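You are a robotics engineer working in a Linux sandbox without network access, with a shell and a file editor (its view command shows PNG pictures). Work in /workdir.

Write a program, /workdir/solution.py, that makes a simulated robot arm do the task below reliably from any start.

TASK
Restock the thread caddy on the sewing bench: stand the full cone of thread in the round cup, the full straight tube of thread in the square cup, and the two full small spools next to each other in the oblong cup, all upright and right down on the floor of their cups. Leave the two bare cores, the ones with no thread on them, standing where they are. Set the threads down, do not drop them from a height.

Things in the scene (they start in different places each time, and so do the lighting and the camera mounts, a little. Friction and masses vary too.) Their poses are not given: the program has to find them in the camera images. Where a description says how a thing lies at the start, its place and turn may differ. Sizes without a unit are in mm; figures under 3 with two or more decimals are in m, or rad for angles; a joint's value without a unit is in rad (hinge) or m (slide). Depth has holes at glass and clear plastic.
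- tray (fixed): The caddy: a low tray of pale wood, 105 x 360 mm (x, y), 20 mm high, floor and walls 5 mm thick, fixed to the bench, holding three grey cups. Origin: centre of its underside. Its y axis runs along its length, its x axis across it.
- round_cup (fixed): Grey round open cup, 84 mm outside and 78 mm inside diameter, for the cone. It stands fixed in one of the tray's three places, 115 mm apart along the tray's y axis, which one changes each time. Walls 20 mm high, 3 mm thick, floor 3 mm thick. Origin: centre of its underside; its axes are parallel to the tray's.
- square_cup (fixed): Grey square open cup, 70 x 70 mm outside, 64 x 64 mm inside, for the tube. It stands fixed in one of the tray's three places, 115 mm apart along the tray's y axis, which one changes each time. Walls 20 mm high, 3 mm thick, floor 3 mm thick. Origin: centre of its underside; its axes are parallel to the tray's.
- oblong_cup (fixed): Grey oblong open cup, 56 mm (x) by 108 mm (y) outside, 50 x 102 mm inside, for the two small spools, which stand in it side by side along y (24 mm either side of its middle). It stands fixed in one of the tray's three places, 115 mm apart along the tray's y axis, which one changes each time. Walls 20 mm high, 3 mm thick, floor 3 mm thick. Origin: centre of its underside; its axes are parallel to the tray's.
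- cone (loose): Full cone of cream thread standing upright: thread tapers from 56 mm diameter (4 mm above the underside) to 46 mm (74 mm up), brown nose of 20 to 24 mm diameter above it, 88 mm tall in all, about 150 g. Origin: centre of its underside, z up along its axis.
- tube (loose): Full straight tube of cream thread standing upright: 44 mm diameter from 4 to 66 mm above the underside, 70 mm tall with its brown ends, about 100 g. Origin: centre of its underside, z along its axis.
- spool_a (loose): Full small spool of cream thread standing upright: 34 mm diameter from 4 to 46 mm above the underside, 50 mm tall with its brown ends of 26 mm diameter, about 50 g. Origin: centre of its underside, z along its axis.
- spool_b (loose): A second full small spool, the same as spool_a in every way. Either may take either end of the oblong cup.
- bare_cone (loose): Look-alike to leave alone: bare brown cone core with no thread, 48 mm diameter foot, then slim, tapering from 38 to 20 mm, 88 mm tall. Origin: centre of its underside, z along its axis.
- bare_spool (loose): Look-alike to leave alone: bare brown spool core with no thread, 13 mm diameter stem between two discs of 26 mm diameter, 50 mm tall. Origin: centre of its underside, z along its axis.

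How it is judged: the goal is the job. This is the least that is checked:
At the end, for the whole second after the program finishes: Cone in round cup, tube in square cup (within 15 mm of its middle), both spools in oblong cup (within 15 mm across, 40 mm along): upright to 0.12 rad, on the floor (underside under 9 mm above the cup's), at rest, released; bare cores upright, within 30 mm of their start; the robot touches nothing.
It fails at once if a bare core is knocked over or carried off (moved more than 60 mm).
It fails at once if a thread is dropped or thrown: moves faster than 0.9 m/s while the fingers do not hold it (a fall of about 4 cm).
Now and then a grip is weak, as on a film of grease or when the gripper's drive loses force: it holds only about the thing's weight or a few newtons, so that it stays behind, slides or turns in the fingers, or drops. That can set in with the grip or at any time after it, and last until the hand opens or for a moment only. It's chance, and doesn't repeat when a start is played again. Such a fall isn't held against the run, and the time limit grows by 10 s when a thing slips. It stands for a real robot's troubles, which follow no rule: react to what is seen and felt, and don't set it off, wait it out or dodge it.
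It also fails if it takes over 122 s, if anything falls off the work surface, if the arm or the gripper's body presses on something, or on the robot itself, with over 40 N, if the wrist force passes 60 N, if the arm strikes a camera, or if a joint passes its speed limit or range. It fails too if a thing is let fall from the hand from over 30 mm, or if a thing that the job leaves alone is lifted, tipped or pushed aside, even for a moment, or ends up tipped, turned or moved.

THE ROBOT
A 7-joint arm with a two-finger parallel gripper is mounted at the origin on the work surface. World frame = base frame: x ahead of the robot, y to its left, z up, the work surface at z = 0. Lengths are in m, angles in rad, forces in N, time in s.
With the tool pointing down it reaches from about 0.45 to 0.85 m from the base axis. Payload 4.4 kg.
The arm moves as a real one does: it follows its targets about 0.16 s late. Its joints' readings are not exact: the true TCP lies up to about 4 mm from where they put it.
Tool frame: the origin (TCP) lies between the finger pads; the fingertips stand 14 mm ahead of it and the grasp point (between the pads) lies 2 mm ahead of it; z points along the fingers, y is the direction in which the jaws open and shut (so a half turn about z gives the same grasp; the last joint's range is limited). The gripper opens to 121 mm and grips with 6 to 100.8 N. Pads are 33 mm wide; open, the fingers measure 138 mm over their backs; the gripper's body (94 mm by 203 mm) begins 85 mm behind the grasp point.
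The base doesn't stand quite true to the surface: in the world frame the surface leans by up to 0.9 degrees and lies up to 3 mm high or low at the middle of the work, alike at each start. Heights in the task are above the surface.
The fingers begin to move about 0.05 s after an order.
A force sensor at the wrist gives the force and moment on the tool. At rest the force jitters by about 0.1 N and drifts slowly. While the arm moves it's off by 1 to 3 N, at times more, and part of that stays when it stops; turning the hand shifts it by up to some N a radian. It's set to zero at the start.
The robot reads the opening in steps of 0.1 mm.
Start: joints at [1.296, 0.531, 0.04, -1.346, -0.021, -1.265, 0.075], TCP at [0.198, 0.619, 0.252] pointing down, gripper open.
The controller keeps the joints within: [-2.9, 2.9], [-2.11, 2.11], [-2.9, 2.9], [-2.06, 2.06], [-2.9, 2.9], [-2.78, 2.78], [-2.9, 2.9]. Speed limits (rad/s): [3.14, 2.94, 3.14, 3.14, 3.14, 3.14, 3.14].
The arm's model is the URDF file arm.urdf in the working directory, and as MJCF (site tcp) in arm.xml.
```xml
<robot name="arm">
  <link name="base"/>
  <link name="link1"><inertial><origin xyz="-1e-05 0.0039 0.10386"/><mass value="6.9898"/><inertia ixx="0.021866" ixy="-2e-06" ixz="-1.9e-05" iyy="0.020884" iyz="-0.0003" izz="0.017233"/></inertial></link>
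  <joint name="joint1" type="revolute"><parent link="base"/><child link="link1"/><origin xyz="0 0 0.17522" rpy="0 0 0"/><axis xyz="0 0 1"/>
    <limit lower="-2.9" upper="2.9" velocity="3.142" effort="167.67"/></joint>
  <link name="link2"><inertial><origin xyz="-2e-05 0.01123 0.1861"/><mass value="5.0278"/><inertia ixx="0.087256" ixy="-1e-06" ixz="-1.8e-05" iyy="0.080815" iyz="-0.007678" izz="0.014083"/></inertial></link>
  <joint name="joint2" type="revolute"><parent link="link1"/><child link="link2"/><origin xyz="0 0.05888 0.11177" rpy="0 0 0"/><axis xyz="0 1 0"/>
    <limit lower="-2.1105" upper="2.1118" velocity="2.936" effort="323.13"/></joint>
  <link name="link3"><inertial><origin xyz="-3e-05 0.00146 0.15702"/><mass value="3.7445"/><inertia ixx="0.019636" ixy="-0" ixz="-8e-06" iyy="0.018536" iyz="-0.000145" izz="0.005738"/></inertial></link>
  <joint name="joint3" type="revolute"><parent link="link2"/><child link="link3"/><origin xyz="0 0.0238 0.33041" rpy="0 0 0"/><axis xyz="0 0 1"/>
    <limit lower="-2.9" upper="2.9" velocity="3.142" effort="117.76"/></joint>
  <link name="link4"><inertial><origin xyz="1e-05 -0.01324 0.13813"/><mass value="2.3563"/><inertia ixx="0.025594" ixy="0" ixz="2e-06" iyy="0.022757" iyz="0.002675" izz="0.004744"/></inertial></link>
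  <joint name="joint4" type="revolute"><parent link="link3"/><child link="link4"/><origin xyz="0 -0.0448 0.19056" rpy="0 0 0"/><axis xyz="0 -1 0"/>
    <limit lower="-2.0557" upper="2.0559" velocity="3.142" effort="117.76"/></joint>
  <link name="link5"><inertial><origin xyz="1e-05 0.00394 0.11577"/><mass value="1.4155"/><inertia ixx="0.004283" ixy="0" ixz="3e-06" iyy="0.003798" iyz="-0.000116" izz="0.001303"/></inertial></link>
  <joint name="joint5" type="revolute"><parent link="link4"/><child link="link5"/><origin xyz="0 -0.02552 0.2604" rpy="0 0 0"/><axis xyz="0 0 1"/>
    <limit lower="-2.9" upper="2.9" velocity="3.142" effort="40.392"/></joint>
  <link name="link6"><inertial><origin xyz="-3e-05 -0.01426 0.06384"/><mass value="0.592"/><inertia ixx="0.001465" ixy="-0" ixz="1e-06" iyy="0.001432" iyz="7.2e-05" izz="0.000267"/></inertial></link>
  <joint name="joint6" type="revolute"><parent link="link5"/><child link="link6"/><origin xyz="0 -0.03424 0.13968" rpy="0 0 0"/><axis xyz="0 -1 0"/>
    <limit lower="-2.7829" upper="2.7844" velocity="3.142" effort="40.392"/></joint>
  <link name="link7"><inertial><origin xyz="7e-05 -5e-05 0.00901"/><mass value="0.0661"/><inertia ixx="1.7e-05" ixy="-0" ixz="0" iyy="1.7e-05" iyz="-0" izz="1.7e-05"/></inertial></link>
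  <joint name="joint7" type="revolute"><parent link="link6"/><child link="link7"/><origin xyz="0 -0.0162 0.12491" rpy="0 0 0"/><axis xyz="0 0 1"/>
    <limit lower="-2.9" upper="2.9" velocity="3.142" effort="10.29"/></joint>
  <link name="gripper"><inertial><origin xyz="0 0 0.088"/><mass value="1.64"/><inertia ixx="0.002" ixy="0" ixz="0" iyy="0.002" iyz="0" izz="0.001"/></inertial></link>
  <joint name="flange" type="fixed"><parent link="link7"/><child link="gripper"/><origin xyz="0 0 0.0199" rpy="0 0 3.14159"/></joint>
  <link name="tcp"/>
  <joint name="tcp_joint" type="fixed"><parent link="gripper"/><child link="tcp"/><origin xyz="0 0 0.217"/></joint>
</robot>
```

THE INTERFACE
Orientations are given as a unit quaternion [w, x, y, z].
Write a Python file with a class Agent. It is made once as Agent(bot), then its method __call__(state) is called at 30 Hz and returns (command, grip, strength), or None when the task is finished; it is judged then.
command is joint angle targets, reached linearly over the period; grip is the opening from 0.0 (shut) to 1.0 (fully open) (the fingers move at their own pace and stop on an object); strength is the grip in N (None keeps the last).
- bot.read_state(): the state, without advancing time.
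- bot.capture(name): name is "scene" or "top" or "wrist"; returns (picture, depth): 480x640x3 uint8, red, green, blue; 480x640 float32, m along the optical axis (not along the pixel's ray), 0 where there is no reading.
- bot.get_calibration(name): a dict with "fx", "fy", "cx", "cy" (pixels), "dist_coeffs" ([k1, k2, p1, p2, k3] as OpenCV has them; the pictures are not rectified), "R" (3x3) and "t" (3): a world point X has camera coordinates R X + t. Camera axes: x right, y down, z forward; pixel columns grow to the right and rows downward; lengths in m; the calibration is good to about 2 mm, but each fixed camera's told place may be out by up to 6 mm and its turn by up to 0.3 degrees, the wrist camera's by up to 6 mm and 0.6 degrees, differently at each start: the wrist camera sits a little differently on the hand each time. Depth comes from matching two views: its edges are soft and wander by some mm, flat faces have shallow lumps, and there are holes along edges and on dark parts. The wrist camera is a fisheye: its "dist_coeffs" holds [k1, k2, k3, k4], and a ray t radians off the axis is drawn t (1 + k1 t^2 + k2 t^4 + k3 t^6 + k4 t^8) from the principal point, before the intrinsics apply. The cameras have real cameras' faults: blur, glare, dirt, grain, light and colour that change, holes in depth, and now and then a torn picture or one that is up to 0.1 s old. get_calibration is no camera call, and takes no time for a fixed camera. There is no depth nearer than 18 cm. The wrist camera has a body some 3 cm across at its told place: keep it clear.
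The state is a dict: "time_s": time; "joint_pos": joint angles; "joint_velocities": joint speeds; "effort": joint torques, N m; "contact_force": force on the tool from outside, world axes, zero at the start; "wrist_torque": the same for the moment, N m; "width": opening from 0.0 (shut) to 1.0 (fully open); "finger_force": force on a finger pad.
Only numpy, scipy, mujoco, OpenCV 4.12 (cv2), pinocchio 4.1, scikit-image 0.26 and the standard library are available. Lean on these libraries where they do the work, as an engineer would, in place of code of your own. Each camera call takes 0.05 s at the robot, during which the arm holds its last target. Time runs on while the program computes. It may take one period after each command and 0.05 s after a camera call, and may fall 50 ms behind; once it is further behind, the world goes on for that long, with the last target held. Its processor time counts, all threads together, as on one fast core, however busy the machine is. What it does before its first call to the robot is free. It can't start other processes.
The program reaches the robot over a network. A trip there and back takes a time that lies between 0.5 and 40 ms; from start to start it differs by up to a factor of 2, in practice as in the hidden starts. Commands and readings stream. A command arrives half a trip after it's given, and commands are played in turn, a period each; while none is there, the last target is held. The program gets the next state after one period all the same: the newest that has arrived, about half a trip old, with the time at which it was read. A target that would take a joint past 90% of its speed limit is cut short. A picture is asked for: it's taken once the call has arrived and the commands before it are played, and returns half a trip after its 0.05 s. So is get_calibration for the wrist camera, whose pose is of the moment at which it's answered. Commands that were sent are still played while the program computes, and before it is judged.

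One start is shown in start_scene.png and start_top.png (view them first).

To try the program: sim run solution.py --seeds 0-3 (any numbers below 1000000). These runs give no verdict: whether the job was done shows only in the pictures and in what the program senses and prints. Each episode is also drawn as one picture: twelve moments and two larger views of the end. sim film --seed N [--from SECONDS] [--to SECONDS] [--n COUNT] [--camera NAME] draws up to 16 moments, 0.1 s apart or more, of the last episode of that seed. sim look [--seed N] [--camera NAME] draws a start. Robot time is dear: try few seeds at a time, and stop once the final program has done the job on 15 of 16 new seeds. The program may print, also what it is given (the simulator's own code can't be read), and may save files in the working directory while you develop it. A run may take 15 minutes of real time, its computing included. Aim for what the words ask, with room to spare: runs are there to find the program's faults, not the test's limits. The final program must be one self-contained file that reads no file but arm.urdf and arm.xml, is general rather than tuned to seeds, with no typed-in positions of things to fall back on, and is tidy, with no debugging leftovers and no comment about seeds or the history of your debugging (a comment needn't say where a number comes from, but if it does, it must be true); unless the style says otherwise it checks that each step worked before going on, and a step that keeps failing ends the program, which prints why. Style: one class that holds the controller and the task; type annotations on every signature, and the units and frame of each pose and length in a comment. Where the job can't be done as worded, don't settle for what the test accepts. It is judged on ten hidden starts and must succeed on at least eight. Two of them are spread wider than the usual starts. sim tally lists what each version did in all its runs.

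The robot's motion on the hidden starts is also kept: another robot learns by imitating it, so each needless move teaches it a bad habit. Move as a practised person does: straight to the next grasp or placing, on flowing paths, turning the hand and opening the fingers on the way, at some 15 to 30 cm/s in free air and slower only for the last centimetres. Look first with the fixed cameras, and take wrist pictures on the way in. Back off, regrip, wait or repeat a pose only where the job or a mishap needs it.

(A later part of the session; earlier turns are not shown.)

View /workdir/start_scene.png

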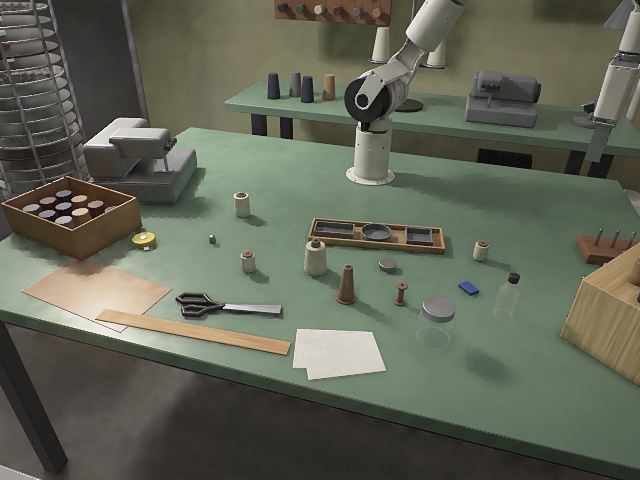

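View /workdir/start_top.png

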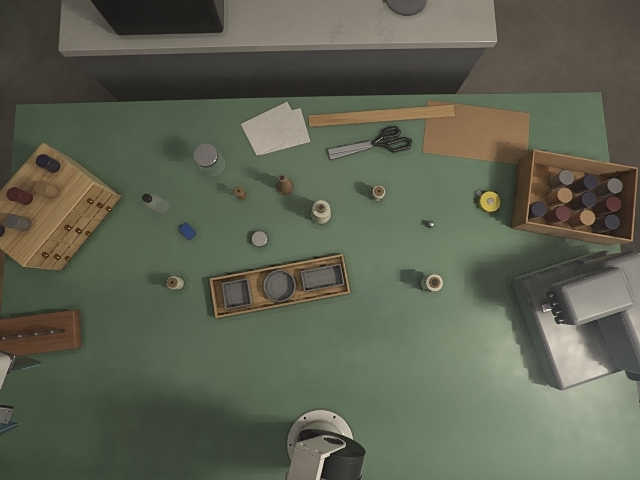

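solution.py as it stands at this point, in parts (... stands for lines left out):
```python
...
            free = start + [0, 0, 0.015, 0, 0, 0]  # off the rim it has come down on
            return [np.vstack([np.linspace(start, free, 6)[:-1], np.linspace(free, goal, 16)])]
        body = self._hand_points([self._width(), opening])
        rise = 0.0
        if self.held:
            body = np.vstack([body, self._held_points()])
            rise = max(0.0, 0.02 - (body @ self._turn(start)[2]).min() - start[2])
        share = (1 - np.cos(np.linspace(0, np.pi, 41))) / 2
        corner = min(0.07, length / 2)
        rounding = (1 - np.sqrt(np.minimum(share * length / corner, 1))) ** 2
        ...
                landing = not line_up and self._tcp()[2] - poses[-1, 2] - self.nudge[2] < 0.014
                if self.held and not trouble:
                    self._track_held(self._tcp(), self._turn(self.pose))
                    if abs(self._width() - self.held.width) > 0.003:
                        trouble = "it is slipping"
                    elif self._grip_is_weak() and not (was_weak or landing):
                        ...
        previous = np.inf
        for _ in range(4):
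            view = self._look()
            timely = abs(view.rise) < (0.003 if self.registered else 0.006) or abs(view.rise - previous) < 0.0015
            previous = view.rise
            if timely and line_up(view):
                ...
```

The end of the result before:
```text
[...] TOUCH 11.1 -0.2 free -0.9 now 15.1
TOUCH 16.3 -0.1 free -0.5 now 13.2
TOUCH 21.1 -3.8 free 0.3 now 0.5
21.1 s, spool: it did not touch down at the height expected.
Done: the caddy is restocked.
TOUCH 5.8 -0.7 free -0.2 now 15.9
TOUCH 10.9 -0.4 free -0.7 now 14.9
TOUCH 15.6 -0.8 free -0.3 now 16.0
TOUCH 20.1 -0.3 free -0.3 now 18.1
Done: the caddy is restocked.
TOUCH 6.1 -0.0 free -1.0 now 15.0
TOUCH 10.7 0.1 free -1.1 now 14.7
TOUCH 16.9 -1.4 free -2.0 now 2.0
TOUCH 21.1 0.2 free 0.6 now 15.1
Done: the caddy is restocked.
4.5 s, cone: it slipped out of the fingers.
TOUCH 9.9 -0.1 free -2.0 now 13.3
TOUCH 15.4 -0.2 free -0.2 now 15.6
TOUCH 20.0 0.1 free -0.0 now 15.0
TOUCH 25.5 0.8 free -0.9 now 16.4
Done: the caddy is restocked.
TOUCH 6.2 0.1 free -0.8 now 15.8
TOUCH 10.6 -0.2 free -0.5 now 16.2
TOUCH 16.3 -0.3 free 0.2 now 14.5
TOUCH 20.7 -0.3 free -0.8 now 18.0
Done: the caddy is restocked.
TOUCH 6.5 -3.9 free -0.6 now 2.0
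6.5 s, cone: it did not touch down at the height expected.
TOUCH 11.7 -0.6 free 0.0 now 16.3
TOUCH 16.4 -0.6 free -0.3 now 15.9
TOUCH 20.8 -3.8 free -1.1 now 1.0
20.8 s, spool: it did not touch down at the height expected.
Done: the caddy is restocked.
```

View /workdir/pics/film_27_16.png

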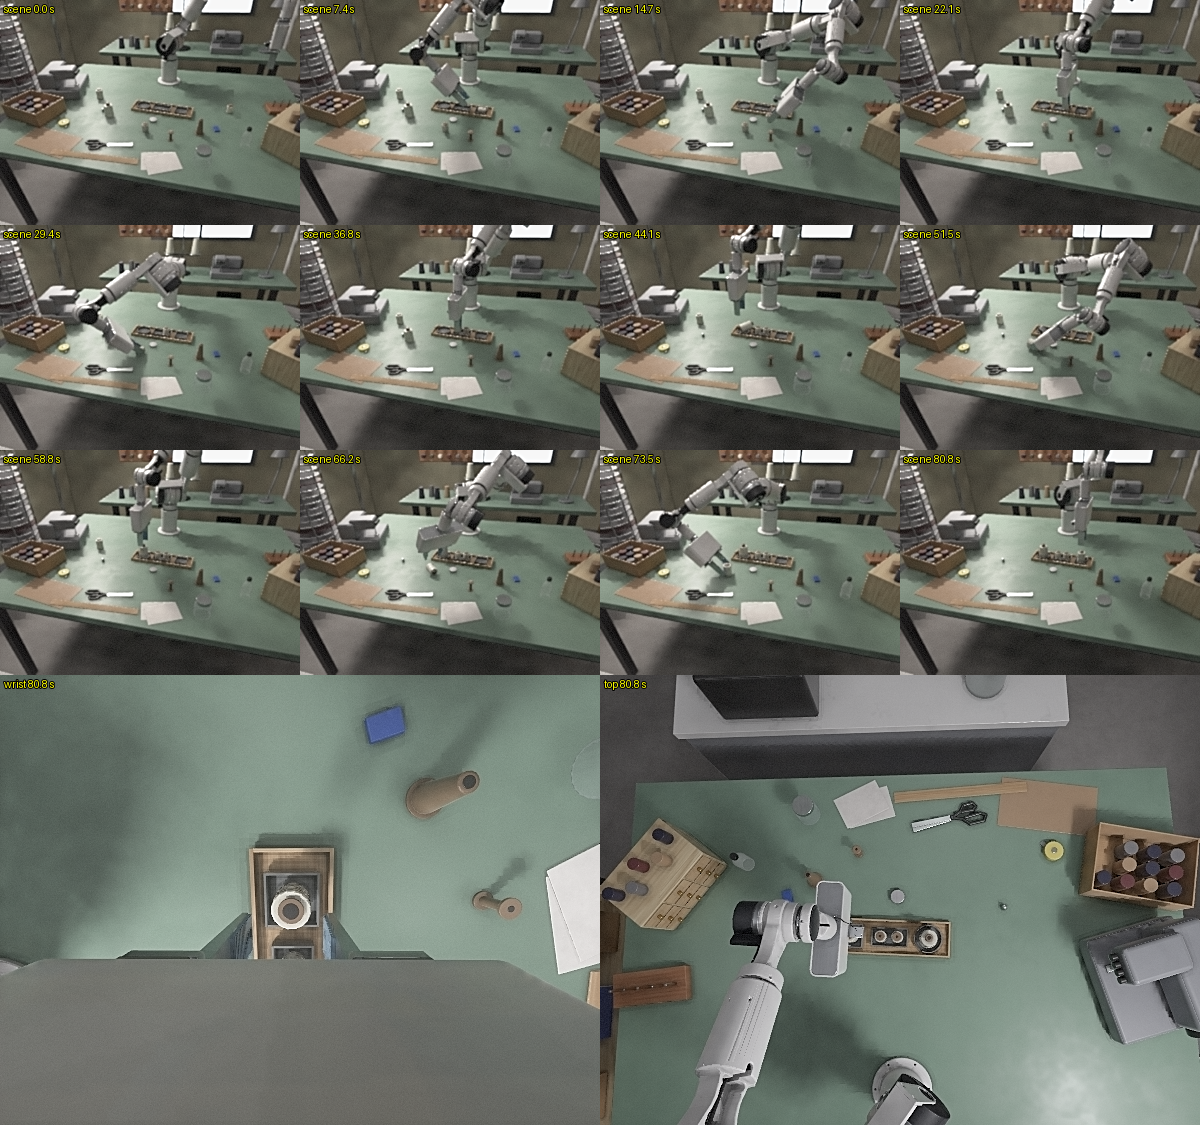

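```bash
cd /workdir; python - <<'E'
s=open('solution.py').read()
def rep(a,b):
    global s
    assert s.count(a)==1,(s.count(a),a); s=s.replace(a,b)
rep("abs(self._width() - self.held.width) > 0.003:","abs(self._width() - self.held.width) > 0.0016:")
rep("(0.003 if self.registered else 0.006)","(0.004 if self.registered else 0.007)")
rep('''        rise = 0.0
        if self.held:
            body = np.vstack([body, self._held_points()])
            rise = max(0.0, 0.02 - (body @ self._turn(start)[2]).min() - start[2])
''','''        rise = 0.0
        if self.held:  # straight up at first, so as not to drag a thread that stays behind
            body = np.vstack([body, self._held_points()])
            rise = max(0.0, np.ptp(self._held_points() @ self._turn(start)[2]) + TIP_AHEAD - 0.006 - start[2])
''')
open('solution.py','w').write(s)
E
sed -n 1,620p solution.py
```

```bash
cd /workdir; sed -n 620,900p solution.py; awk 'length>120' solution.py | wc -l
```

```text
"""Restock the thread caddy: cone to the round cup, tube to the square cup, spools to the oblong cup.

The top camera maps the bench. Wrist depth, taken on the way in, lines the hand up with each thread
and each cup and shows how the thread sits in the fingers. Threads are set down by touch.

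Units are m, rad, s and N. Frames:
  base   the robot's base frame, as its joint readings give it.
  bench  x and y as the top camera sees them, z the height above the work surface.
  tool   origin at the TCP, z along the fingers, y the way the jaws move.
  tray   origin under the tray's middle, y along its length.
A pose is [x, y, z, yaw, lean, swivel]: the TCP's place (m, bench frame), the heading of the tool's
x axis (rad), the hand's lean from upright towards that heading (rad) and the angle wanted of joint 3
(rad), which swings the elbow out. A thread's foot is the middle of its underside (m) and its axis is
the unit vector from there to its top.
"""
from collections.abc import Callable, Generator
from itertools import permutations, product
from types import SimpleNamespace
from typing import Any

import cv2
import mujoco
import numpy as np
from scipy import ndimage
from scipy.optimize import least_squares, linear_sum_assignment
from scipy.spatial.transform import Rotation

Array = np.ndarray
Command = tuple[Array, float, float]  # joint targets (rad), opening (0 to 1), grip (N)
Steps = Generator[Command, None, None]
Record = SimpleNamespace

PERIOD = 1 / 30  # s
EXPOSURE_AGE = 0.054  # s from a picture to the state read after it
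UP = np.array([0.0, 0.0, 1.0])

# Arm and hand; lengths in m, tool frame.
JOINT_LIMITS = np.array([2.85, 2.05, 2.85, 2.035, 2.85, 2.0, 2.85])  # rad, either way
SHOULDER = np.array([0.0, 0.0, 0.287])  # m, base frame
WRIST_LENGTH = 0.362  # joint 6 to the TCP
FULL_OPENING = 0.121
TIP_AHEAD = 0.014
PAD_HALF_WIDTH = 0.0165
FINGER_THICKNESS = 0.0085
JAW_ROOM = 0.032  # opening beyond a thread's diameter
CARRY_GRIP = 16.0  # N
FALLEN_GRIP_DEPTHS = (0.011, 0.008, 0.003, -0.002, -0.005, -0.0075)  # fingertips below a fallen thread's axis
LIGHT_GRIP = 7.0  # N; lets the thread slide in the pads as it meets the floor

# Motion.
CRUISE_SPEED = 0.28  # m/s
ACCELERATION = 0.9  # m/s^2
JOINT_SPEED = 1.5  # rad/s
TURN_RADIUS = 0.16  # m of path that one rad of hand turn counts for
CLEARANCE = 0.012  # m kept from obstacles in free air
TOUCH_FORCE = 4.0  # N
BUMP_FORCE = 25.0  # N
MAX_LEAN = 0.87  # rad
MAX_FAILURES = 5  # for each thread

# Threads. outline: (radius, height) corners from foot to top, m. hold: TCP height above the foot
# when gripped standing, m. width: opening on it there, m.
THREADS = {
    "cone": Record(hold=0.058, width=0.050, radius=0.028, height=0.088, outline=np.array(
        [[0, 0], [24, 0], [24, 4], [28, 4], [23, 74], [12, 74], [10, 88], [0, 88]]) / 1000),
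    "tube": Record(hold=0.052, width=0.044, radius=0.022, height=0.070, outline=np.array(
        [[0, 0], [15, 0], [15, 4], [22, 4], [22, 66], [15, 66], [15, 70], [0, 70]]) / 1000),
    "spool": Record(hold=0.038, width=0.034, radius=0.017, height=0.050, outline=np.array(
        [[0, 0], [13, 0], [13, 4], [17, 4], [17, 46], [13, 46], [13, 50], [0, 50]]) / 1000),
}
# How the loose things look from above: height (m), width of the upper part (m), and how much
# brighter the brightest tenth is than the median (a ring of thread around a brown end).
LOOKS = [("cone", 0.086, 0.044, 1.3), ("tube", 0.071, 0.042, 1.5),
         ("spool", 0.051, 0.031, 1.65), ("spool", 0.051, 0.031, 1.65),
         ("bare cone", 0.087, 0.025, 1.5), ("bare spool", 0.051, 0.022, 1.05)]
LOOK_SPREAD = np.array([0.003, 0.003, 0.3])

# Caddy; m, tray frame. Rims are the half sizes of the walls' middle lines, named by what they take.
TRAY_RIM = np.array([0.050, 0.1775])
CUP_RIMS = {"cone": np.array([0.0405]), "tube": np.array([0.0335, 0.0335]),
            "spool": np.array([0.0265, 0.0525])}
CUP_PLACES = (-0.115, 0.0, 0.115)
SPOOL_PLACES = (-0.024, 0.024)
TRAY_HEIGHT = 0.020
CUP_HEIGHT = 0.025
CUP_FLOOR = 0.008

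# Height map of the bench; m, bench frame.
CELL = 0.003
MAP_CORNER = np.array([0.0, -0.81])
MAP_SHAPE = (350, 540)


class Agent:
    """The controller and the task. Steps are generators that yield one command a period, and
    raise RuntimeError when their check fails."""

    def __init__(self, bot: Any) -> None:
        self.model = mujoco.MjModel.from_xml_path("arm.xml")
        self.data = mujoco.MjData(self.model)
        self.bot = bot
        self.state = bot.read_state()
        self.joints = np.array(self.state["joint_pos"])  # last targets, rad
        tcp, turn = self._forward(self.joints)
        self.pose = np.r_[tcp, np.arctan2(turn[1, 0], turn[0, 0]), 0.0, self.joints[2]]  # last target
        self.opening = FULL_OPENING  # m, as ordered
        self.strength = CARRY_GRIP  # N, as ordered
        self.slope = np.zeros(2)  # of the work surface along the base's x and y
        self.shift = np.zeros(3)  # m, from bench to base frame near the hand
        self.registered = False  # whether the wrist camera has measured that shift yet
        self.cup_shift: Array | None = None  # m, that shift as last measured over the caddy
        self.nudge = np.zeros(3)  # m, bench frame: change to the goal of the move under way
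        self.eased = np.zeros((2, 3))  # m: shift plus nudge after each of two smoothing stages
        self.cameras: dict[str, Record] = {}
        self.clutter = np.zeros(MAP_SHAPE, np.float32)  # heights of what stays put, m
        self.bystanders = np.zeros((0, 2))  # m, bench frame: cores and others that could be tipped
        self.tray = np.zeros(3)  # x, y (m) and turn (rad), bench frame
        self.cups: dict[str, float] = {}  # m along the tray's y
        self.threads: list[Record] = []
        self.held: Record | None = None  # thread, foot and axis (tool frame), opening on it (m)
        self.work_yaw = self.pose[3]  # rad: jaws across the tray
        self.work_swivel = 0.0  # rad: enough to reach every cup
        self.steps = self._job()

    def __call__(self, state: dict[str, Any]) -> Command | None:
        self.state = state
        return next(self.steps, None)

    # ------------------------------------------------------------------ the task

    def _job(self) -> Steps:
        try:
            self._survey()
            self.pose[:3] = self._tcp()
            self._calibrate_wrist()
            self._choose_posture()
            self._choose_order()
            yield from self._restock_all()
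            if not self._caddy_looks_full():
                yield from self._restock_all()
            print("Done: the caddy is restocked.")
        except RuntimeError as reason:
            print(f"Giving up: {reason}.")

    def _restock_all(self) -> Steps:
        """Restock every thread not yet in place, then lift the open hand clear of the caddy."""
        for thread in self.threads:
            yield from self._restock(thread)
        pose = self.pose.copy()
        pose[2] = max(pose[2], 0.15)
        yield from self._go([(0.0, pose)])

    def _restock(self, thread: Record) -> Steps:
        """Bring one thread to its cup, finding it again and standing it up if need be."""
        while not thread.placed:
            thread.tries += 1
            if thread.tries > 2 * MAX_FAILURES or thread.failures >= MAX_FAILURES:
                raise RuntimeError(f"the {thread.kind} could not be brought to its cup")
            try:
                if thread.lost:
                    yield from self._find(thread)
                if not thread.placed:
                    yield from self._pick(thread)
                    yield from self._deliver(thread)
            except RuntimeError as reason:
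                print(f"{self.state['time_s']:.1f} s, {thread.kind}: {reason}.")
                if self.held:
                    raise RuntimeError(f"the {thread.kind} could not be set down") from reason
                thread.failures += 1
                thread.lost = True

    def _pick(self, thread: Record) -> Steps:
        shape = THREADS[thread.kind]
        doubt = 0.0 if self.registered or thread.seen_close else 0.022  # m of room for the top camera's error
        opening = shape.width + JAW_ROOM + doubt
        standing = self._tilt(thread.axis) < 0.2
        grasps = self._standing_grasps(thread) if standing else self._fallen_grasps(thread)
        path = self._plan(grasps, opening, shape.height - shape.hold + TIP_AHEAD + 1.5 * doubt, thread)
        if path is None:
            raise RuntimeError("there is no clear way to grip it")

        def line_up(view: Record) -> bool:
            return self._line_up_on_thread(view, thread) or thread.seen_close

        self.opening = opening
        yield from self._follow(path, 0.04, 0.03 + doubt, line_up if standing else None)
        yield from self._arrive(0.008)
        yield from self._close()
        width = self._width()
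        if abs(width - shape.width) > 0.007 or self._grip_is_weak():
            force = self.state["finger_force"]
            yield from self._open(opening)
            raise RuntimeError(f"bad grip, {width * 1000:.0f} mm wide at {force:.0f} N")
        turn = self._turn(self.pose)
        self.held = Record(thread=thread, foot=(thread.foot - self.pose[:3]) @ turn,
                           axis=thread.axis @ turn, width=width)

    def _deliver(self, thread: Record) -> Steps:
        """Set the held thread down, planning afresh whenever it has moved in the fingers."""
        for _ in range(3):
            try:
                yield from self._set_down(thread)
                break
            except RuntimeError as reason:
                yield from self._arrive(0.002)
                if self._width() < 0.012:
                    self.held = None
                    raise RuntimeError("it slipped out of the fingers") from reason
                print(f"{self.state['time_s']:.1f} s, {thread.kind}: {reason}.")
                self.strength, self.held.width = CARRY_GRIP, self._width()
                if self._see_held(self._look()) and self._rests(thread):
                    break
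        else:
            yield from self._feel_down(self.pose[2] - TIP_AHEAD - PAD_HALF_WIDTH, self._force())
        self._track_held(self.pose[:3], self._turn(self.pose))
        self.held = None
        yield from self._open(THREADS[thread.kind].width + JAW_ROOM / 2)
        if not any(self._see_thread(self._look(), thread) and self._rests(thread) for _ in range(3)):
            raise RuntimeError("it did not stay as it was put")
        thread.seen_close, thread.placed = True, self._in_cup(thread)
        thread.lost = not (thread.placed or thread.top_known)

    def _set_down(self, thread: Record) -> Steps:
        """Carry the held thread to its cup, or to a free spot if this grip won't do for the cup,
        and lower it until it touches."""
        spot = self._free_places(thread)[0]
        secure = not self._grip_is_weak() and self._width() > THREADS[thread.kind].width - 0.008
        path = None
        if abs(self._held_tilt()) < 0.45 and (secure or np.linalg.norm((spot - self.pose[:3])[:2]) < 0.08):
            drift = np.zeros(3) if self.cup_shift is None else self.cup_shift - self.shift
            path = self._plan(self._settings(spot + drift * [1, 1, 0], 0.0), self._width(), 0.027, thread)
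        to_cup = path is not None
        if not to_cup:
            path = self._plan(self._bench_settings(thread), self._width(), 0.012, thread)
        if path is None:
            raise RuntimeError("there is nowhere to set it down")
        goal, tilt = path.poses[-1], self._held_tilt()

        def line_up(view: Record) -> bool:
            if not self._see_held(view) or (to_cup and not self._line_up_on_cup(view, spot)):
                return False
            if abs(self._held_tilt() - tilt) > 0.12:
                raise RuntimeError("it has turned in the fingers")
            turn = self._turn(goal)
            if to_cup:
                self.nudge = spot - goal[:3] - turn @ self.held.foot
            else:
                self.nudge = -UP * (goal[2] + (self._held_points() @ turn[2]).min())
            return True

        yield from self._follow(path, 0.016, 0.04 if to_cup else 0.025, line_up)
        if to_cup:
            self.cup_shift = self.shift.copy()
        yield from self._feel_down(0.004, path.free_force)
        if abs(self._tcp()[2] - goal[2] - path.nudge[2]) > 0.003:
            raise RuntimeError("it did not touch down at the height expected")

    def _find(self, thread: Record) -> Steps:
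        """Locate a thread that is no longer where it was thought to be, and tell its top end."""
        self.opening = max(self.opening, THREADS[thread.kind].width + JAW_ROOM)
        yield from self._pause(max(0.1, (self.opening - self._width()) / 0.14))
        seen = yield from self._watch(thread)
        if not seen:
            yield from self._go(self._overhead_views(thread.foot))
            seen = yield from self._watch(thread)
        if not seen:
            if not self._spot_from_above(thread):
                yield from self._stand_aside()
                if not self._spot_from_above(thread):
                    raise RuntimeError("no camera shows it")
            yield from self._go(self._overhead_views(thread.foot))
            seen = yield from self._watch(thread)
        for first in (True, False):
            if seen and not thread.top_known:
                thread.lost = False
                path = self._plan(self._end_views(thread, first), self.opening, 0.0, None)
                if path:
                    yield from self._travel(path)
                    seen = yield from self._watch(thread)
        if not seen:
            raise RuntimeError("the wrist camera does not show it")
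        thread.lost, thread.seen_close, thread.placed = False, True, self._in_cup(thread)

    def _watch(self, thread: Record) -> Generator[Command, None, bool]:
        """Search the wrist view for a thread and wait until it is still. False if it doesn't show."""
        half = THREADS[thread.kind].height / 2
        last_middle, last_sign = None, 0
        for _ in range(15):
            view = self._look()
            followed = last_middle is not None and self._see_thread(view, thread)
            if not (followed or self._search(view, thread)):
                return False
            middle, sign = thread.foot + half * thread.axis, self._way_up(view, thread)
            if followed and np.linalg.norm(middle - last_middle) < 0.001:
                thread.top_known = sign == last_sign != 0
                if thread.top_known and sign < 0:
                    self._swap_ends(thread)
                self.shift[2] += view.rise
                return True
            last_middle, last_sign = middle, sign
            yield from self._pause(0.1)
        return False

    def _stand_aside(self) -> Steps:
        """Swing the arm out of the top camera's view of the place the hand is over."""
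< truncated lines 306-389 >
...self.tray)) < TRAY_RIM).all() else 0.0

    def _standing_grasps(self, thread: Record) -> list[tuple[float, Array]]:
        """(cost, pose) choices for gripping a standing thread from above."""
        tcp = thread.foot + thread.axis * THREADS[thread.kind].hold
        return [(self._yaw_cost(yaw), self._make_pose(tcp, yaw, 0.0)) for yaw in self._yaws()]

    def _fallen_grasps(self, thread: Record) -> list[tuple[float, Array]]:
        """(cost, pose) choices for gripping a fallen thread. The cheap ones lean the hand over its
        top end, so that leaning the other way stands it up; the dear ones only serve to move it.
        One that stands on its head is gripped so that it can be laid on its side."""
        shape, tilt = THREADS[thread.kind], self._tilt(thread.axis)
        middle = thread.foot + thread.axis * (shape.height / 2 + 0.004)
        if tilt > np.pi - 0.3:
            tcp = thread.foot + thread.axis * 0.4 * shape.height
            return [(self._yaw_cost(yaw), self._make_pose(tcp + np.r_[0.014 * lean * self._heading(yaw), 0], yaw, lean))
                    for yaw in self._yaws() for lean in (-0.78, 0.78)]
        bearing = np.arctan2(thread.axis[1], thread.axis[0])
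        grasps = []
        for lean in np.linspace(-0.28, 0.84, 17):
            rest = abs(tilt - lean)
            cost = max(rest, abs(lean)) + (6.0 + 2 * abs(lean) if rest > MAX_LEAN else 0.0)
            reach = TIP_AHEAD * np.cos(lean) + PAD_HALF_WIDTH * abs(np.sin(lean))
            depths = FALLEN_GRIP_DEPTHS if abs(lean) < 0.1 else FALLEN_GRIP_DEPTHS[:2]
            for depth, half_turns in product(depths, range(-3, 4)):
                yaw = bearing + np.pi * half_turns
                pose = self._make_pose(middle + UP * (reach - depth), yaw, -lean if half_turns % 2 else lean)
                grasps.append((cost + 0.3 * abs(yaw - self.pose[3]) - 150 * depth, pose))
        return grasps

    def _overhead_views(self, spot: Array) -> list[tuple[float, Array]]:
        """(cost, pose) choices that bring the wrist camera over a spot (m, bench frame)."""
        return [(abs(yaw - self.pose[3]), self._make_pose(np.r_[spot[:2] - 0.04 * self._heading(yaw), 0.15], yaw, 0.0))
                for yaw in self._yaws()]

    def _end_views(self, thread: Record, first: bool) -> list[tuple[float, Array]]:
        """(cost, pose) choices from which the wrist camera sees a whole thread and one end of it.
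        An end may lie in black shadow, so a second look is at the other end."""
        middle = thread.foot + thread.axis * THREADS[thread.kind].height / 2
        views = [(cost + 9.0, pose) for cost, pose in self._overhead_views(middle)] if first else []
        if abs(thread.axis[2]) > 0.6:
            return views
        for half_turns, lean in product(range(-3, 4), (0.58, -0.76)):
            yaw = np.arctan2(thread.axis[1], thread.axis[0]) + np.pi * half_turns
            end = np.sign(lean) * (-1) ** half_turns  # 1 over the top, -1 over the foot
            if end * thread.axis[2] > -0.2 and (first or lean * self.pose[4] * np.cos(yaw - self.pose[3]) < -0.1):
                tcp = middle - self._turn(np.r_[middle, yaw, lean]) @ [0.035, 0.0, 0.11]
                views.append((abs(yaw - self.pose[3]) - 0.25 * end, self._make_pose(tcp, yaw, lean)))
        return views

    def _settings(self, spot: Array, tilt: float) -> list[tuple[float, Array]]:
        """(cost, pose) choices that rest the held thread on a spot (m, bench frame), tilted by so
        much (rad) towards the hand's heading."""
        lean = tilt - self._held_tilt()
        lean = lean if abs(lean) > 0.1 else 0.0
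        points = self._held_points()
        choices = []
        for yaw in self._yaws():
            turn = self._turn(np.r_[spot, yaw, lean])
            tcp = spot - turn @ self.held.foot
            if tilt:
                tcp[2] = spot[2] - (points @ turn[2]).min()
            choices.append((self._yaw_cost(yaw), self._make_pose(tcp, yaw, lean)))
        return choices

    def _bench_settings(self, thread: Record) -> list[tuple[float, Array]]:
        """(cost, pose) choices that stand the held thread on a free spot nearby or, if the hand
        can't lean that far, lay it there with its top end pointing where the hand can get at it."""
        room = ndimage.distance_transform_edt(self._obstacles(thread, 0.0) < 0.006) * CELL
        spots = np.argwhere(room[::12, ::12] > 0.055) * 12 * CELL + MAP_CORNER
        spots = spots[abs(np.linalg.norm(spots, axis=1) - 0.58) < 0.12]
        costs = (8 * np.linalg.norm(spots - self.pose[:2], axis=1)
                 - 12 * np.minimum(self._lookup(room, spots), 0.11))
        held_tilt = self._held_tilt()
        if abs(held_tilt) < 0.2 and self._lookup(room, thread.foot) > THREADS[thread.kind].radius + 0.012:
            spots, costs = np.vstack([thread.foot[:2], spots]), np.r_[-2.0, costs]  # straight down
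        tilt = np.copysign(np.pi / 2, held_tilt) if abs(held_tilt) > MAX_LEAN + 0.1 else 0.0
        hand = self._hand_points([THREADS[thread.kind].width + JAW_ROOM])
        obstacles = self._obstacles(thread, 0.015)
        choices = []
        for i in np.argsort(costs)[:20]:
            for cost, pose in self._settings(np.r_[spots[i], 0.0], tilt):
                leaning = np.r_[pose[:2], 0.028, pose[3], tilt / 2 or pose[4]]
                outward = np.sign(leaning[4]) * self._heading(pose[3]) @ spots[i] / np.linalg.norm(spots[i])
                if abs(leaning[4]) > 0.45 and not -0.1 < outward < 0.8:
                    continue
                if not tilt or self._lowest(leaning[None], hand, obstacles)[0] < leaning[2]:
                    choices.append((0.5 * cost + costs[i], pose))
        return choices

    def _yaws(self) -> Array:
        """Hand yaws worth trying, rad."""
        return self.work_yaw + np.radians(np.arange(-270, 271, 15))

    def _yaw_cost(self, yaw: float) -> float:
        return 0.7 * abs(yaw - self.work_yaw) + 0.3 * abs(yaw - self.pose[3])

    def _make_pose(self, tcp: Array, yaw: float, lean: float) -> Array:
        """A pose at this TCP (m, bench frame), with the elbow swung out as far as it takes: the
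        elbow alone can't fold enough to bring the wrist within 0.5 m of the shoulder."""
        wrist = tcp + WRIST_LENGTH * np.r_[np.sin(lean) * self._heading(yaw), np.cos(lean)]
        swivel = np.interp(np.linalg.norm(wrist - SHOULDER),
                           [0.40, 0.415, 0.43, 0.455, 0.485, 0.52], [-1.45, -1.15, -0.9, -0.6, -0.3, 0.0])
        return np.r_[tcp, yaw, lean, min(swivel, self.work_swivel)]

    # ------------------------------------------------------------------ planning a move

    def _plan(self, goals: list[tuple[float, Array]], opening: float, descent: float,
              thread: Record | None) -> Record | None:
        """A path to the best of some (cost, pose) goals, where the fingers will be this far open (m).
        It ends with a straight descent (m) and may end close around the given thread."""
        if not goals:
            return None
        poses = np.array([pose for _, pose in goals])
        costs = np.array([cost for cost, _ in goals])
        hand = self._hand_points([opening, opening + JAW_ROOM / 2] if self.held else [opening])
        for margin, penalty in ((0.015, 0.6), (0.009, 1.2), (0.003, np.inf)):
            obstacles = self._obstacles(thread, margin)
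            if not self.held:  # small things are taller than depth shows them
                obstacles += (margin - 0.003) * (obstacles > 0)
            lowest = self._lowest(poses, hand, obstacles)
            costs = costs + np.where(poses[:, 2] < lowest + 0.003, penalty, 0.0)
        obstacles = self._obstacles(thread if self.held else None, CLEARANCE)
        for i in np.argsort(costs)[:np.isfinite(costs).sum()]:
            if self._reaches(poses[i]):
                for route in self._routes(poses[i], opening, descent, obstacles):
                    joints = self._trace(route)
                    if joints is not None:
                        return Record(poses=route, joints=joints)
        return None

    def _routes(self, goal: Array, opening: float, descent: float, obstacles: Array) -> list[Array]:
        """Clear routes (rows of poses) to a goal pose, best first. Each rises, crosses in a line or
        a gentle bow, and comes straight down (m), with the corners rounded."""
        start, span = self.pose, goal - self.pose
        reach = np.linalg.norm(span[:2])
        length = np.hypot(reach, TURN_RADIUS * np.linalg.norm(span[3:5]))
        if length < 0.012:
            caught = self.held and span[2] < -0.008 and start[2] < 0.004 + self._lowest(
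                start[None], self._held_points(), self._obstacles(self.held.thread, CELL))[0]
            if not caught:
                return [np.linspace(start, goal, 16)]
            free = start + [0, 0, 0.015, 0, 0, 0]  # off the rim it has come down on
            return [np.vstack([np.linspace(start, free, 6)[:-1], np.linspace(free, goal, 16)])]
        body = self._hand_points([self._width(), opening])
        rise = 0.0
        if self.held:  # straight up at first, so as not to drag a thread that stays behind
            body = np.vstack([body, self._held_points()])
            rise = max(0.0, np.ptp(self._held_points() @ self._turn(start)[2]) + TIP_AHEAD - 0.006 - start[2])
        share = (1 - np.cos(np.linspace(0, np.pi, 41))) / 2
        corner = min(0.07, length / 2)
        rounding = (1 - np.sqrt(np.minimum(share * length / corner, 1))) ** 2
        extras = np.arange(0, 0.22, 0.012)
        least = min(0.024, length / 3)
        extra0 = (extras + least * (start[2] < 0.1))[:, None, None]
        extra1 = (extras + least * (descent > 0))[None, :, None]
        found = []
        for bow in (0.0, -0.12, 0.12, -0.25, 0.25):
            track = start + share[:, None] * span
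            track[:, :2] += np.outer(4 * bow * share * (1 - share), [-span[1], span[0]])
            need = self._lowest(track, body, obstacles) + CLEARANCE
            if any(thread.lost for thread in self.threads):
                need = np.maximum(need, 0.125)  # above a thread that may be anywhere
            heights = ((max(start[2] + rise, need[0]) + extra0) * (1 - share)
                       + (max(goal[2] + descent, need[-1]) + extra1) * share
                       - np.minimum(extra0, 0.036) * rounding - np.minimum(extra1, 0.036) * rounding[::-1])
            climb = np.where((heights > need - 1e-6).all(-1), heights.mean(-1) + heights.max(-1), np.inf)
            if np.isinf(climb.min()):
                continue
            track[:, 2] = heights[np.unravel_index(climb.argmin(), climb.shape)]
            cost = 1.2 * climb.min() + np.linalg.norm(np.diff(track[:, :2], axis=0), axis=1).sum()
            radii = np.linalg.norm(track[:, :2], axis=1)
            cost += 4 * max(0.0, min(0.46, radii[0], radii[-1]) - radii.min())  # the arm is cramped there
            if self.held:  # a thread that slips should not fall on something that can be tipped
                gaps = np.linalg.norm(track[8:-8, None, :2] - self.bystanders, axis=2)
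                cost += 2 * np.maximum(0.08 - gaps.min(0), 0).sum()
            route = np.vstack([np.linspace(start, track[0], 7), track[1:-1], np.linspace(track[-1], goal, 14)])
            found.append((cost, route[np.r_[True, self._path_steps(route) > 1e-5]]))
        return [found[i][1] for i in np.argsort([cost for cost, _ in found])]

    def _path_steps(self, poses: Array) -> Array:
        """Length of each step along rows of poses (m), counting the hand's turn."""
        return np.linalg.norm(np.diff(poses[:, :5], axis=0) * [1, 1, 1, TURN_RADIUS, TURN_RADIUS], axis=1)

    def _reaches(self, goal: Array) -> bool:
        """Whether the joints can take up a goal pose, swinging round the base from the present one."""
        polar = [np.r_[np.hypot(*pose[:2]), np.arctan2(pose[1], pose[0]), pose[2:]] for pose in (self.pose, goal)]
        joints = self.joints
        for radius, bearing, *rest in np.linspace(*polar, 11)[1:]:
            joints, _ = self._inverse(np.r_[radius * self._heading(bearing), rest], self.shift, joints, 1)
        return self._inverse(goal, self.shift, joints, 5)[1] < 0.07

    def _trace(self, route: Array) -> Array | None:
        """Joint angles (rad) along a route, or None if the arm can't follow it."""
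        joints = [self.joints]
        for pose in route[1:]:
            step, miss = self._inverse(pose, self.shift, joints[-1], 3)
            if miss > 0.1 or abs(step - joints[-1]).max() > 0.5:
                return None
            joints.append(step)
        return np.array(joints)

    def _timing(self, path: Record, end_speed: float) -> tuple[Array, Array]:
        """Poses one period apart along a path, and the way left at each (m). The hand slows to the
        given speed (m/s) over the last centimetres."""
        steps = np.maximum(self._path_steps(path.poses), 1e-6)
        way = np.r_[0, np.cumsum(steps)]
        directions = np.diff(path.poses[:, :3], axis=0) / steps[:, None]
        bend = 2 * np.linalg.norm(np.diff(directions, axis=0), axis=1) / (steps[1:] + steps[:-1])
        joint_rate = abs(np.diff(path.joints, axis=0)).max(1) / steps
        speed = np.minimum(CRUISE_SPEED, end_speed + 4.0 * (way[-1] - way))
        speed[1:-1] = np.minimum(speed[1:-1], np.sqrt(1.5 * ACCELERATION / np.maximum(bend, 1e-6)))
        speed[1:] = np.minimum(speed[1:], JOINT_SPEED / np.maximum(joint_rate, 1e-6))
        speed[0], speed[-1] = 0.0, min(end_speed, 0.02)
        for i, step in enumerate(steps):
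            speed[i + 1] = min(speed[i + 1], np.sqrt(speed[i] ** 2 + 2 * ACCELERATION * step))
        for i, step in reversed(list(enumerate(steps))):
            speed[i] = min(speed[i], np.sqrt(speed[i + 1] ** 2 + 2 * ACCELERATION * step))
        times = np.r_[0, np.cumsum(2 * steps / (speed[1:] + speed[:-1]))]
        ticks = np.linspace(0, times[-1], int(times[-1] / PERIOD) + 2)
        leg = np.minimum(np.searchsorted(times, ticks, "right") - 1, len(steps) - 1)
        spent = ticks - times[leg]
        gone = way[leg] + speed[leg] * spent + (np.diff(speed) / np.diff(times))[leg] * spent ** 2 / 2
        return np.column_stack([np.interp(gone, way, column) for column in path.poses.T]), way[-1] - gone

    def _hand_points(self, openings: list[float]) -> Array:
        """Points on the fingers, at each of these openings (m), and on the hand (m, tool frame)."""
        sides = [sign * (gap / 2 + back) for gap in openings for sign in (-1, 1) for back in (0, FINGER_THICKNESS)]
        across = np.linspace(-0.1015, 0.1015, 11)
        grids = [([-PAD_HALF_WIDTH, 0, PAD_HALF_WIDTH], sides, [TIP_AHEAD, -0.01, -0.04]),  # fingers
                 (np.linspace(-0.047, 0.047, 6), across, [-0.083]),  # the body's face
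                 ([-0.047, 0.047], across, [-0.11, -0.15, -0.2]),  # its sides
```

```text
                 ([-0.047, 0.047], across, [-0.11, -0.15, -0.2]),  # its sides
                 ([0.09], [-0.01, 0.03], [-0.18]),  # camera
                 ([-0.07, 0.07], [-0.07, 0, 0.07], [-0.27, -0.35, -0.43])]  # wrist
        return np.vstack([np.stack(np.meshgrid(*grid), -1).reshape(-1, 3) for grid in grids])

    def _thread_points(self, kind: str, foot: Array, axis: Array) -> Array:
        """Points on a thread (m), in the frame of its foot and axis."""
        outline = THREADS[kind].outline
        rings = np.vstack([outline, (outline[3] + outline[4]) / 2])
        return (foot + rings[:, 1, None, None] * axis + rings[:, 0, None, None] * self._spokes(axis)).reshape(-1, 3)

    def _spokes(self, axis: Array) -> Array:
        """Unit vectors all around an axis."""
        first = np.cross(axis, np.eye(3)[abs(axis).argmin()])
        first /= np.linalg.norm(first)
        angles = np.linspace(0, 2 * np.pi, 16, endpoint=False)[:, None]
        return np.cos(angles) * first + np.sin(angles) * np.cross(axis, first)

    def _held_points(self) -> Array:
        """Points on the held thread (m, tool frame)."""
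        return self._thread_points(self.held.thread.kind, self.held.foot, self.held.axis)

    def _lowest(self, poses: Array, points: Array, obstacles: Array) -> Array:
        """For each pose, the least TCP height (m) at which the points (m, tool frame) clear a map."""
        placed = points @ self._turn(poses).transpose(0, 2, 1)
        return (self._lookup(obstacles, placed[..., :2] + poses[:, None, :2]) - placed[..., 2]).max(1)

    def _obstacles(self, without: Record | None, margin: float) -> Array:
        """Height map (m) of all that is known but one thread, widened by a margin (m)."""
        heights = self.clutter.copy()
        for thread in self.threads:
            if thread is not without and not thread.lost:
                points = self._thread_points(thread.kind, thread.foot, thread.axis)
                mask = np.zeros(MAP_SHAPE, np.uint8)
                cv2.fillConvexPoly(mask, cv2.convexHull(self._cells(points)[:, ::-1].copy()), 1)
                np.maximum(heights, mask * np.float32(points[:, 2].max()), out=heights)
        size = 2 * round(margin / CELL) + 1
        return cv2.dilate(heights, cv2.getStructuringElement(cv2.MORPH_ELLIPSE, (size, size)))

    def _cells(self, points: Array) -> Array:
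        """Map cells (row, column) under points (m, bench frame)."""
        cells = np.rint((points[..., :2] - MAP_CORNER) / CELL).astype(np.int32)
        return np.clip(cells, 0, np.array(MAP_SHAPE, np.int32) - 1)

    def _lookup(self, grid: Array, points: Array) -> Array:
        """A map's values under points (m, bench frame)."""
        cells = self._cells(points)
        return grid[cells[..., 0], cells[..., 1]]

    # ------------------------------------------------------------------ moving

    def _follow(self, path: Record, end_speed: float, look_at: float,
                line_up: Callable[[Record], bool] | None) -> Steps:
        """Run along a path, down to a speed (m/s) at its end. With the given way left (m), take a
        wrist picture and let line_up correct the aim. Brakes and raises on a slip or a bump."""
        poses, left = self._timing(path, end_speed)
        ticks, last = np.arange(len(poses)), len(poses) - 1
        clock, pace, trouble = 0.0, 1.0, ""
        path.free_force = self._force()
        was_weak = self._grip_is_weak()
        try:
            while clock < last and pace > 0:
                if line_up and not trouble and np.interp(clock, ticks, left) <= look_at:
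                    self._aim(line_up)
                    line_up, path.free_force = None, self._force()
                landing = not line_up and self._tcp()[2] - poses[-1, 2] - self.nudge[2] < 0.014
                if self.held and not trouble:
                    self._track_held(self._tcp(), self._turn(self.pose))
                    if abs(self._width() - self.held.width) > 0.0016:
                        trouble = "it is slipping"
                    elif self._grip_is_weak() and not (was_weak or landing):
                        trouble = "the grip has gone weak"
                if trouble and np.interp(clock + 2, ticks, poses[:, 2]) < self._tcp()[2] - self.nudge[2] - 0.003:
                    yield self._yield_to_contact()  # shut fingers must not come down on the thread
                    break
                if self.held and landing:
                    self.strength = LIGHT_GRIP
                    if self._force()[2] - path.free_force[2] > 1.5 * TOUCH_FORCE:
                        break
                if np.linalg.norm(self._force() - path.free_force) > BUMP_FORCE and clock > 12:
                    yield self._yield_to_contact()
                    raise RuntimeError("the hand met something")
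                unmade = np.linalg.norm((self.shift + self.nudge - self.eased[1])[:2])
                pace = max(pace - 0.34, 0.0) if trouble else np.clip(1.4 - unmade / 0.008, 0.3, 1.0)
                clock = min(clock + pace, last)
                yield self._command(np.array([np.interp(clock, ticks, column) for column in poses.T]))
        finally:
            path.nudge, self.nudge = self.nudge, np.zeros(3)
            self.pose[:3] += path.nudge
            self.eased -= path.nudge
        if trouble:
            raise RuntimeError(trouble)

    def _aim(self, line_up: Callable[[Record], bool]) -> None:
        """Correct the aim from a wrist picture. One that shows the bench at an odd height was taken
        earlier than it seems, unless the next shows the same."""
        previous = np.inf
        for _ in range(4):
            view = self._look()
            timely = abs(view.rise) < (0.004 if self.registered else 0.007) or abs(view.rise - previous) < 0.0015
            previous = view.rise
            if timely and line_up(view):
                self.shift[2] += view.rise
                self.registered = True
                return
        raise RuntimeError("the wrist camera does not show what was expected")

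    def _feel_down(self, limit: float, free_force: Array) -> Steps:
        """Creep down, by no more than a limit (m), until the force (N, base frame) has risen."""
        self.strength = LIGHT_GRIP
        bottom = self.pose[2] - limit
        for _ in range(int(limit / 0.012 / PERIOD) + 10):
            if self._force()[2] - free_force[2] > TOUCH_FORCE:
                yield self._yield_to_contact()
                return
            if self._width() < 0.012:
                raise RuntimeError("it slipped out of the fingers")
            pose = self.pose.copy()
            pose[2] = max(bottom, pose[2] - 0.012 * PERIOD)
            yield self._command(pose)

    def _yield_to_contact(self) -> Command:
        """Take the height the hand has actually reached as its target."""
        pose = self.pose.copy()
        pose[2] = max(pose[2], self._tcp()[2] - self.nudge[2])
        return self._command(pose)

    def _arrive(self, within: float) -> Steps:
        """Let the arm catch up with its target to within a distance (m)."""
        for _ in range(20):
            if np.linalg.norm(self._tcp() - self.pose[:3]) < within:
                return
            yield self._command(self.pose)

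    def _pause(self, duration: float) -> Steps:
        """Hold still for a time (s)."""
        for _ in range(round(duration / PERIOD)):
            yield self._command(self.pose)

    def _close(self) -> Steps:
        """Shut the fingers and wait until they have stopped."""
        start, stalled = self._width(), 0
        self.opening, self.strength = 0.0, CARRY_GRIP
        for _ in range(45):
            width = self._width()
            yield self._command(self.pose)
            if width < start - 0.003 and abs(self._width() - width) < 0.0004:
                stalled += 1
                if stalled > 4 or not self._grip_is_weak():
                    return

    def _open(self, opening: float) -> Steps:
        """Order an opening (m) and wait until the fingers have let go."""
        start = self._width()
        self.opening = opening
        for _ in range(20):
            yield self._command(self.pose)
            if self._width() > start + 0.002:
                break
        self.strength = CARRY_GRIP

    def _command(self, pose: Array) -> Command:
        """The next command for a pose, easing in any change of shift or nudge."""
        self.pose = pose.copy()
        self.eased[0] += 0.5 * (self.shift + self.nudge - self.eased[0])
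        self.eased[1] += 0.5 * (self.eased[0] - self.eased[1])
        step = self._inverse(pose, self.eased[1], self.joints, 3)[0] - self.joints
        self.joints = self.joints + step / max(1.0, abs(step).max() / (1.4 * JOINT_SPEED * PERIOD))
        return self.joints, self.opening / FULL_OPENING, self.strength

    def _width(self) -> float:
        """The measured opening, m."""
        return self.state["width"] * FULL_OPENING

    def _grip_is_weak(self) -> bool:
        return self.state["finger_force"] < 0.5 * self.strength

    def _force(self) -> Array:
        """The force on the tool, N, base frame."""
        return np.array(self.state["contact_force"])

    def _tcp(self) -> Array:
        """The measured TCP, m, bench frame."""
        return self._to_bench(self._forward(self.state["joint_pos"])[0])

    # ------------------------------------------------------------------ kinematics

    def _forward(self, joints: Array) -> tuple[Array, Array]:
        """The TCP (m) and the tool's rotation matrix, base frame, at these joint angles (rad)."""
        self.data.qpos[:] = joints
        mujoco.mj_kinematics(self.model, self.data)
        return self.data.site_xpos[0].copy(), self.data.site_xmat[0].reshape(3, 3).copy()

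    def _inverse(self, pose: Array, shift: Array, joints: Array, rounds: int) -> tuple[Array, float]:
        """Step joint angles (rad) towards a pose moved by a shift (m). At a joint limit the swivel
        gives way first, then the hand's attitude. Also gives the attitude's error (rad), which is
        infinite if even the place is missed."""
        target = pose[:3] + shift + UP * self._surface(pose)
        wanted = self._turn(pose)
        weights = np.array([1, 1, 1, 0.05, 0.05, 0.05, 0.002])
        jacobian, quaternion, twist = np.zeros((7, 7)), np.zeros(4), np.zeros(3)
        jacobian[6, 2] = 1.0
        for _ in range(rounds):
            tcp, turn = self._forward(joints)
            mujoco.mj_comPos(self.model, self.data)
            mujoco.mj_jacSite(self.model, self.data, jacobian[:3], jacobian[3:6], 0)
            mujoco.mju_mat2Quat(quaternion, (wanted @ turn.T).ravel())
            mujoco.mju_quat2Vel(twist, quaternion, 1.0)
            error = np.concatenate([target - tcp, twist, pose[5:] - joints[2]])
            slopes = jacobian * weights[:, None]
            normal, pull = slopes.T @ slopes + 1e-6 * np.eye(7), slopes.T @ (error * weights)
            step = np.linalg.solve(normal, pull)
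            allowed = np.clip(joints + step, -JOINT_LIMITS, JOINT_LIMITS) - joints
            pinned = abs(allowed - step) > 1e-9
            if pinned.any():
                step = np.linalg.solve(normal + np.diag(1e3 * pinned), pull + 1e3 * pinned * allowed)
            joints = np.clip(joints + step / max(1.0, abs(step).max() / 0.5), -JOINT_LIMITS, JOINT_LIMITS)
        return joints, np.linalg.norm(error[3:6]) if np.linalg.norm(error[:3]) < 0.003 else np.inf

    def _turn(self, poses: Array) -> Array:
        """Rotation matrices, tool to bench frame, of one pose or of rows of poses."""
        cos_y, sin_y, cos_l, sin_l = (f(poses[..., i]) for i in (3, 4) for f in (np.cos, np.sin))
        return np.array([[cos_y * cos_l, sin_y * cos_l, -sin_l],
                         [sin_y, -cos_y, 0 * cos_y],
                         [-cos_y * sin_l, -sin_y * sin_l, -cos_l]]).T

    def _surface(self, point: Array) -> float:
        """Height (m, base frame) that the surface's slope gives it under a point (m)."""
        return self.slope @ (point[:2] - self.tray[:2])

    def _to_bench(self, point: Array) -> Array:
        """A point (m) near the hand, from base to bench frame."""
        return point - self.shift - UP * self._surface(point)

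    def _heading(self, angle: float) -> Array:
        """The level unit vector at an angle (rad) from x."""
        return np.array([np.cos(angle), np.sin(angle)])

    def _tilt(self, axis: Array) -> float:
        """Angle (rad) from upright of an axis in the bench frame."""
        return np.arccos(np.clip(axis[2], -1, 1))

    def _held_tilt(self) -> float:
        """Tilt (rad) the held thread would have towards the hand's heading with the hand upright."""
        return np.arctan2(self.held.axis[0], -self.held.axis[2])

    def _track_held(self, tcp: Array, turn: Array) -> None:
        """Note where the held thread is, given the TCP (m) and the tool's rotation, bench frame."""
        self.held.thread.foot = tcp + turn @ self.held.foot
        self.held.thread.axis = turn @ self.held.axis

    # ------------------------------------------------------------------ the fixed cameras

    def _camera(self, name: str) -> Record:
        """A camera's lens, the unit-depth ray of each pixel used, and its place (m) and rotation:
        in the base frame for a fixed camera, in the tool frame for the wrist camera."""
        if name not in self.cameras:
            told = self.bot.get_calibration(name)
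            lens = np.array([[told["fx"], 0, told["cx"]], [0, told["fy"], told["cy"]], [0, 0, 1]])
            bend, turn = np.array(told["dist_coeffs"], float), np.array(told["R"]).T
            place = -turn @ told["t"]
            stride, undistort = 1, cv2.undistortPoints
            if name == "wrist":
                stride, undistort = 2, cv2.fisheye.undistortPoints
                tcp, tool = self._forward(self.bot.read_state()["joint_pos"])
                place, turn = (place - tcp) @ tool, tool.T @ turn
            pixels = np.stack(np.meshgrid(np.arange(0.0, 640, stride), np.arange(0.0, 480, stride)), -1)
            flat = undistort(pixels.reshape(-1, 1, 2), lens, bend).reshape(pixels.shape)
            rays = np.dstack([flat, np.ones(flat.shape[:2])]) @ turn.T
            self.cameras[name] = Record(lens=lens, bend=bend, turn=turn, place=place, rays=rays)
        return self.cameras[name]

    def _fixed_view(self, name: str) -> Record:
        """A fixed camera's picture and depth (m), each pixel's point (m, bench frame; height -1
        where there is no reading) and the surface's slope."""
        camera = self._camera(name)
        picture, depth = self.bot.capture(name)
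        points = camera.rays * depth[..., None] + camera.place
        sample = points[::4, ::4].reshape(-1, 3)
        work = (abs(sample[:, 0] - 0.55) < 0.3) & (abs(sample[:, 1]) < 0.45) & (abs(sample[:, 2]) < 0.04)
        plane = self._fit_plane(sample[work])
0
```

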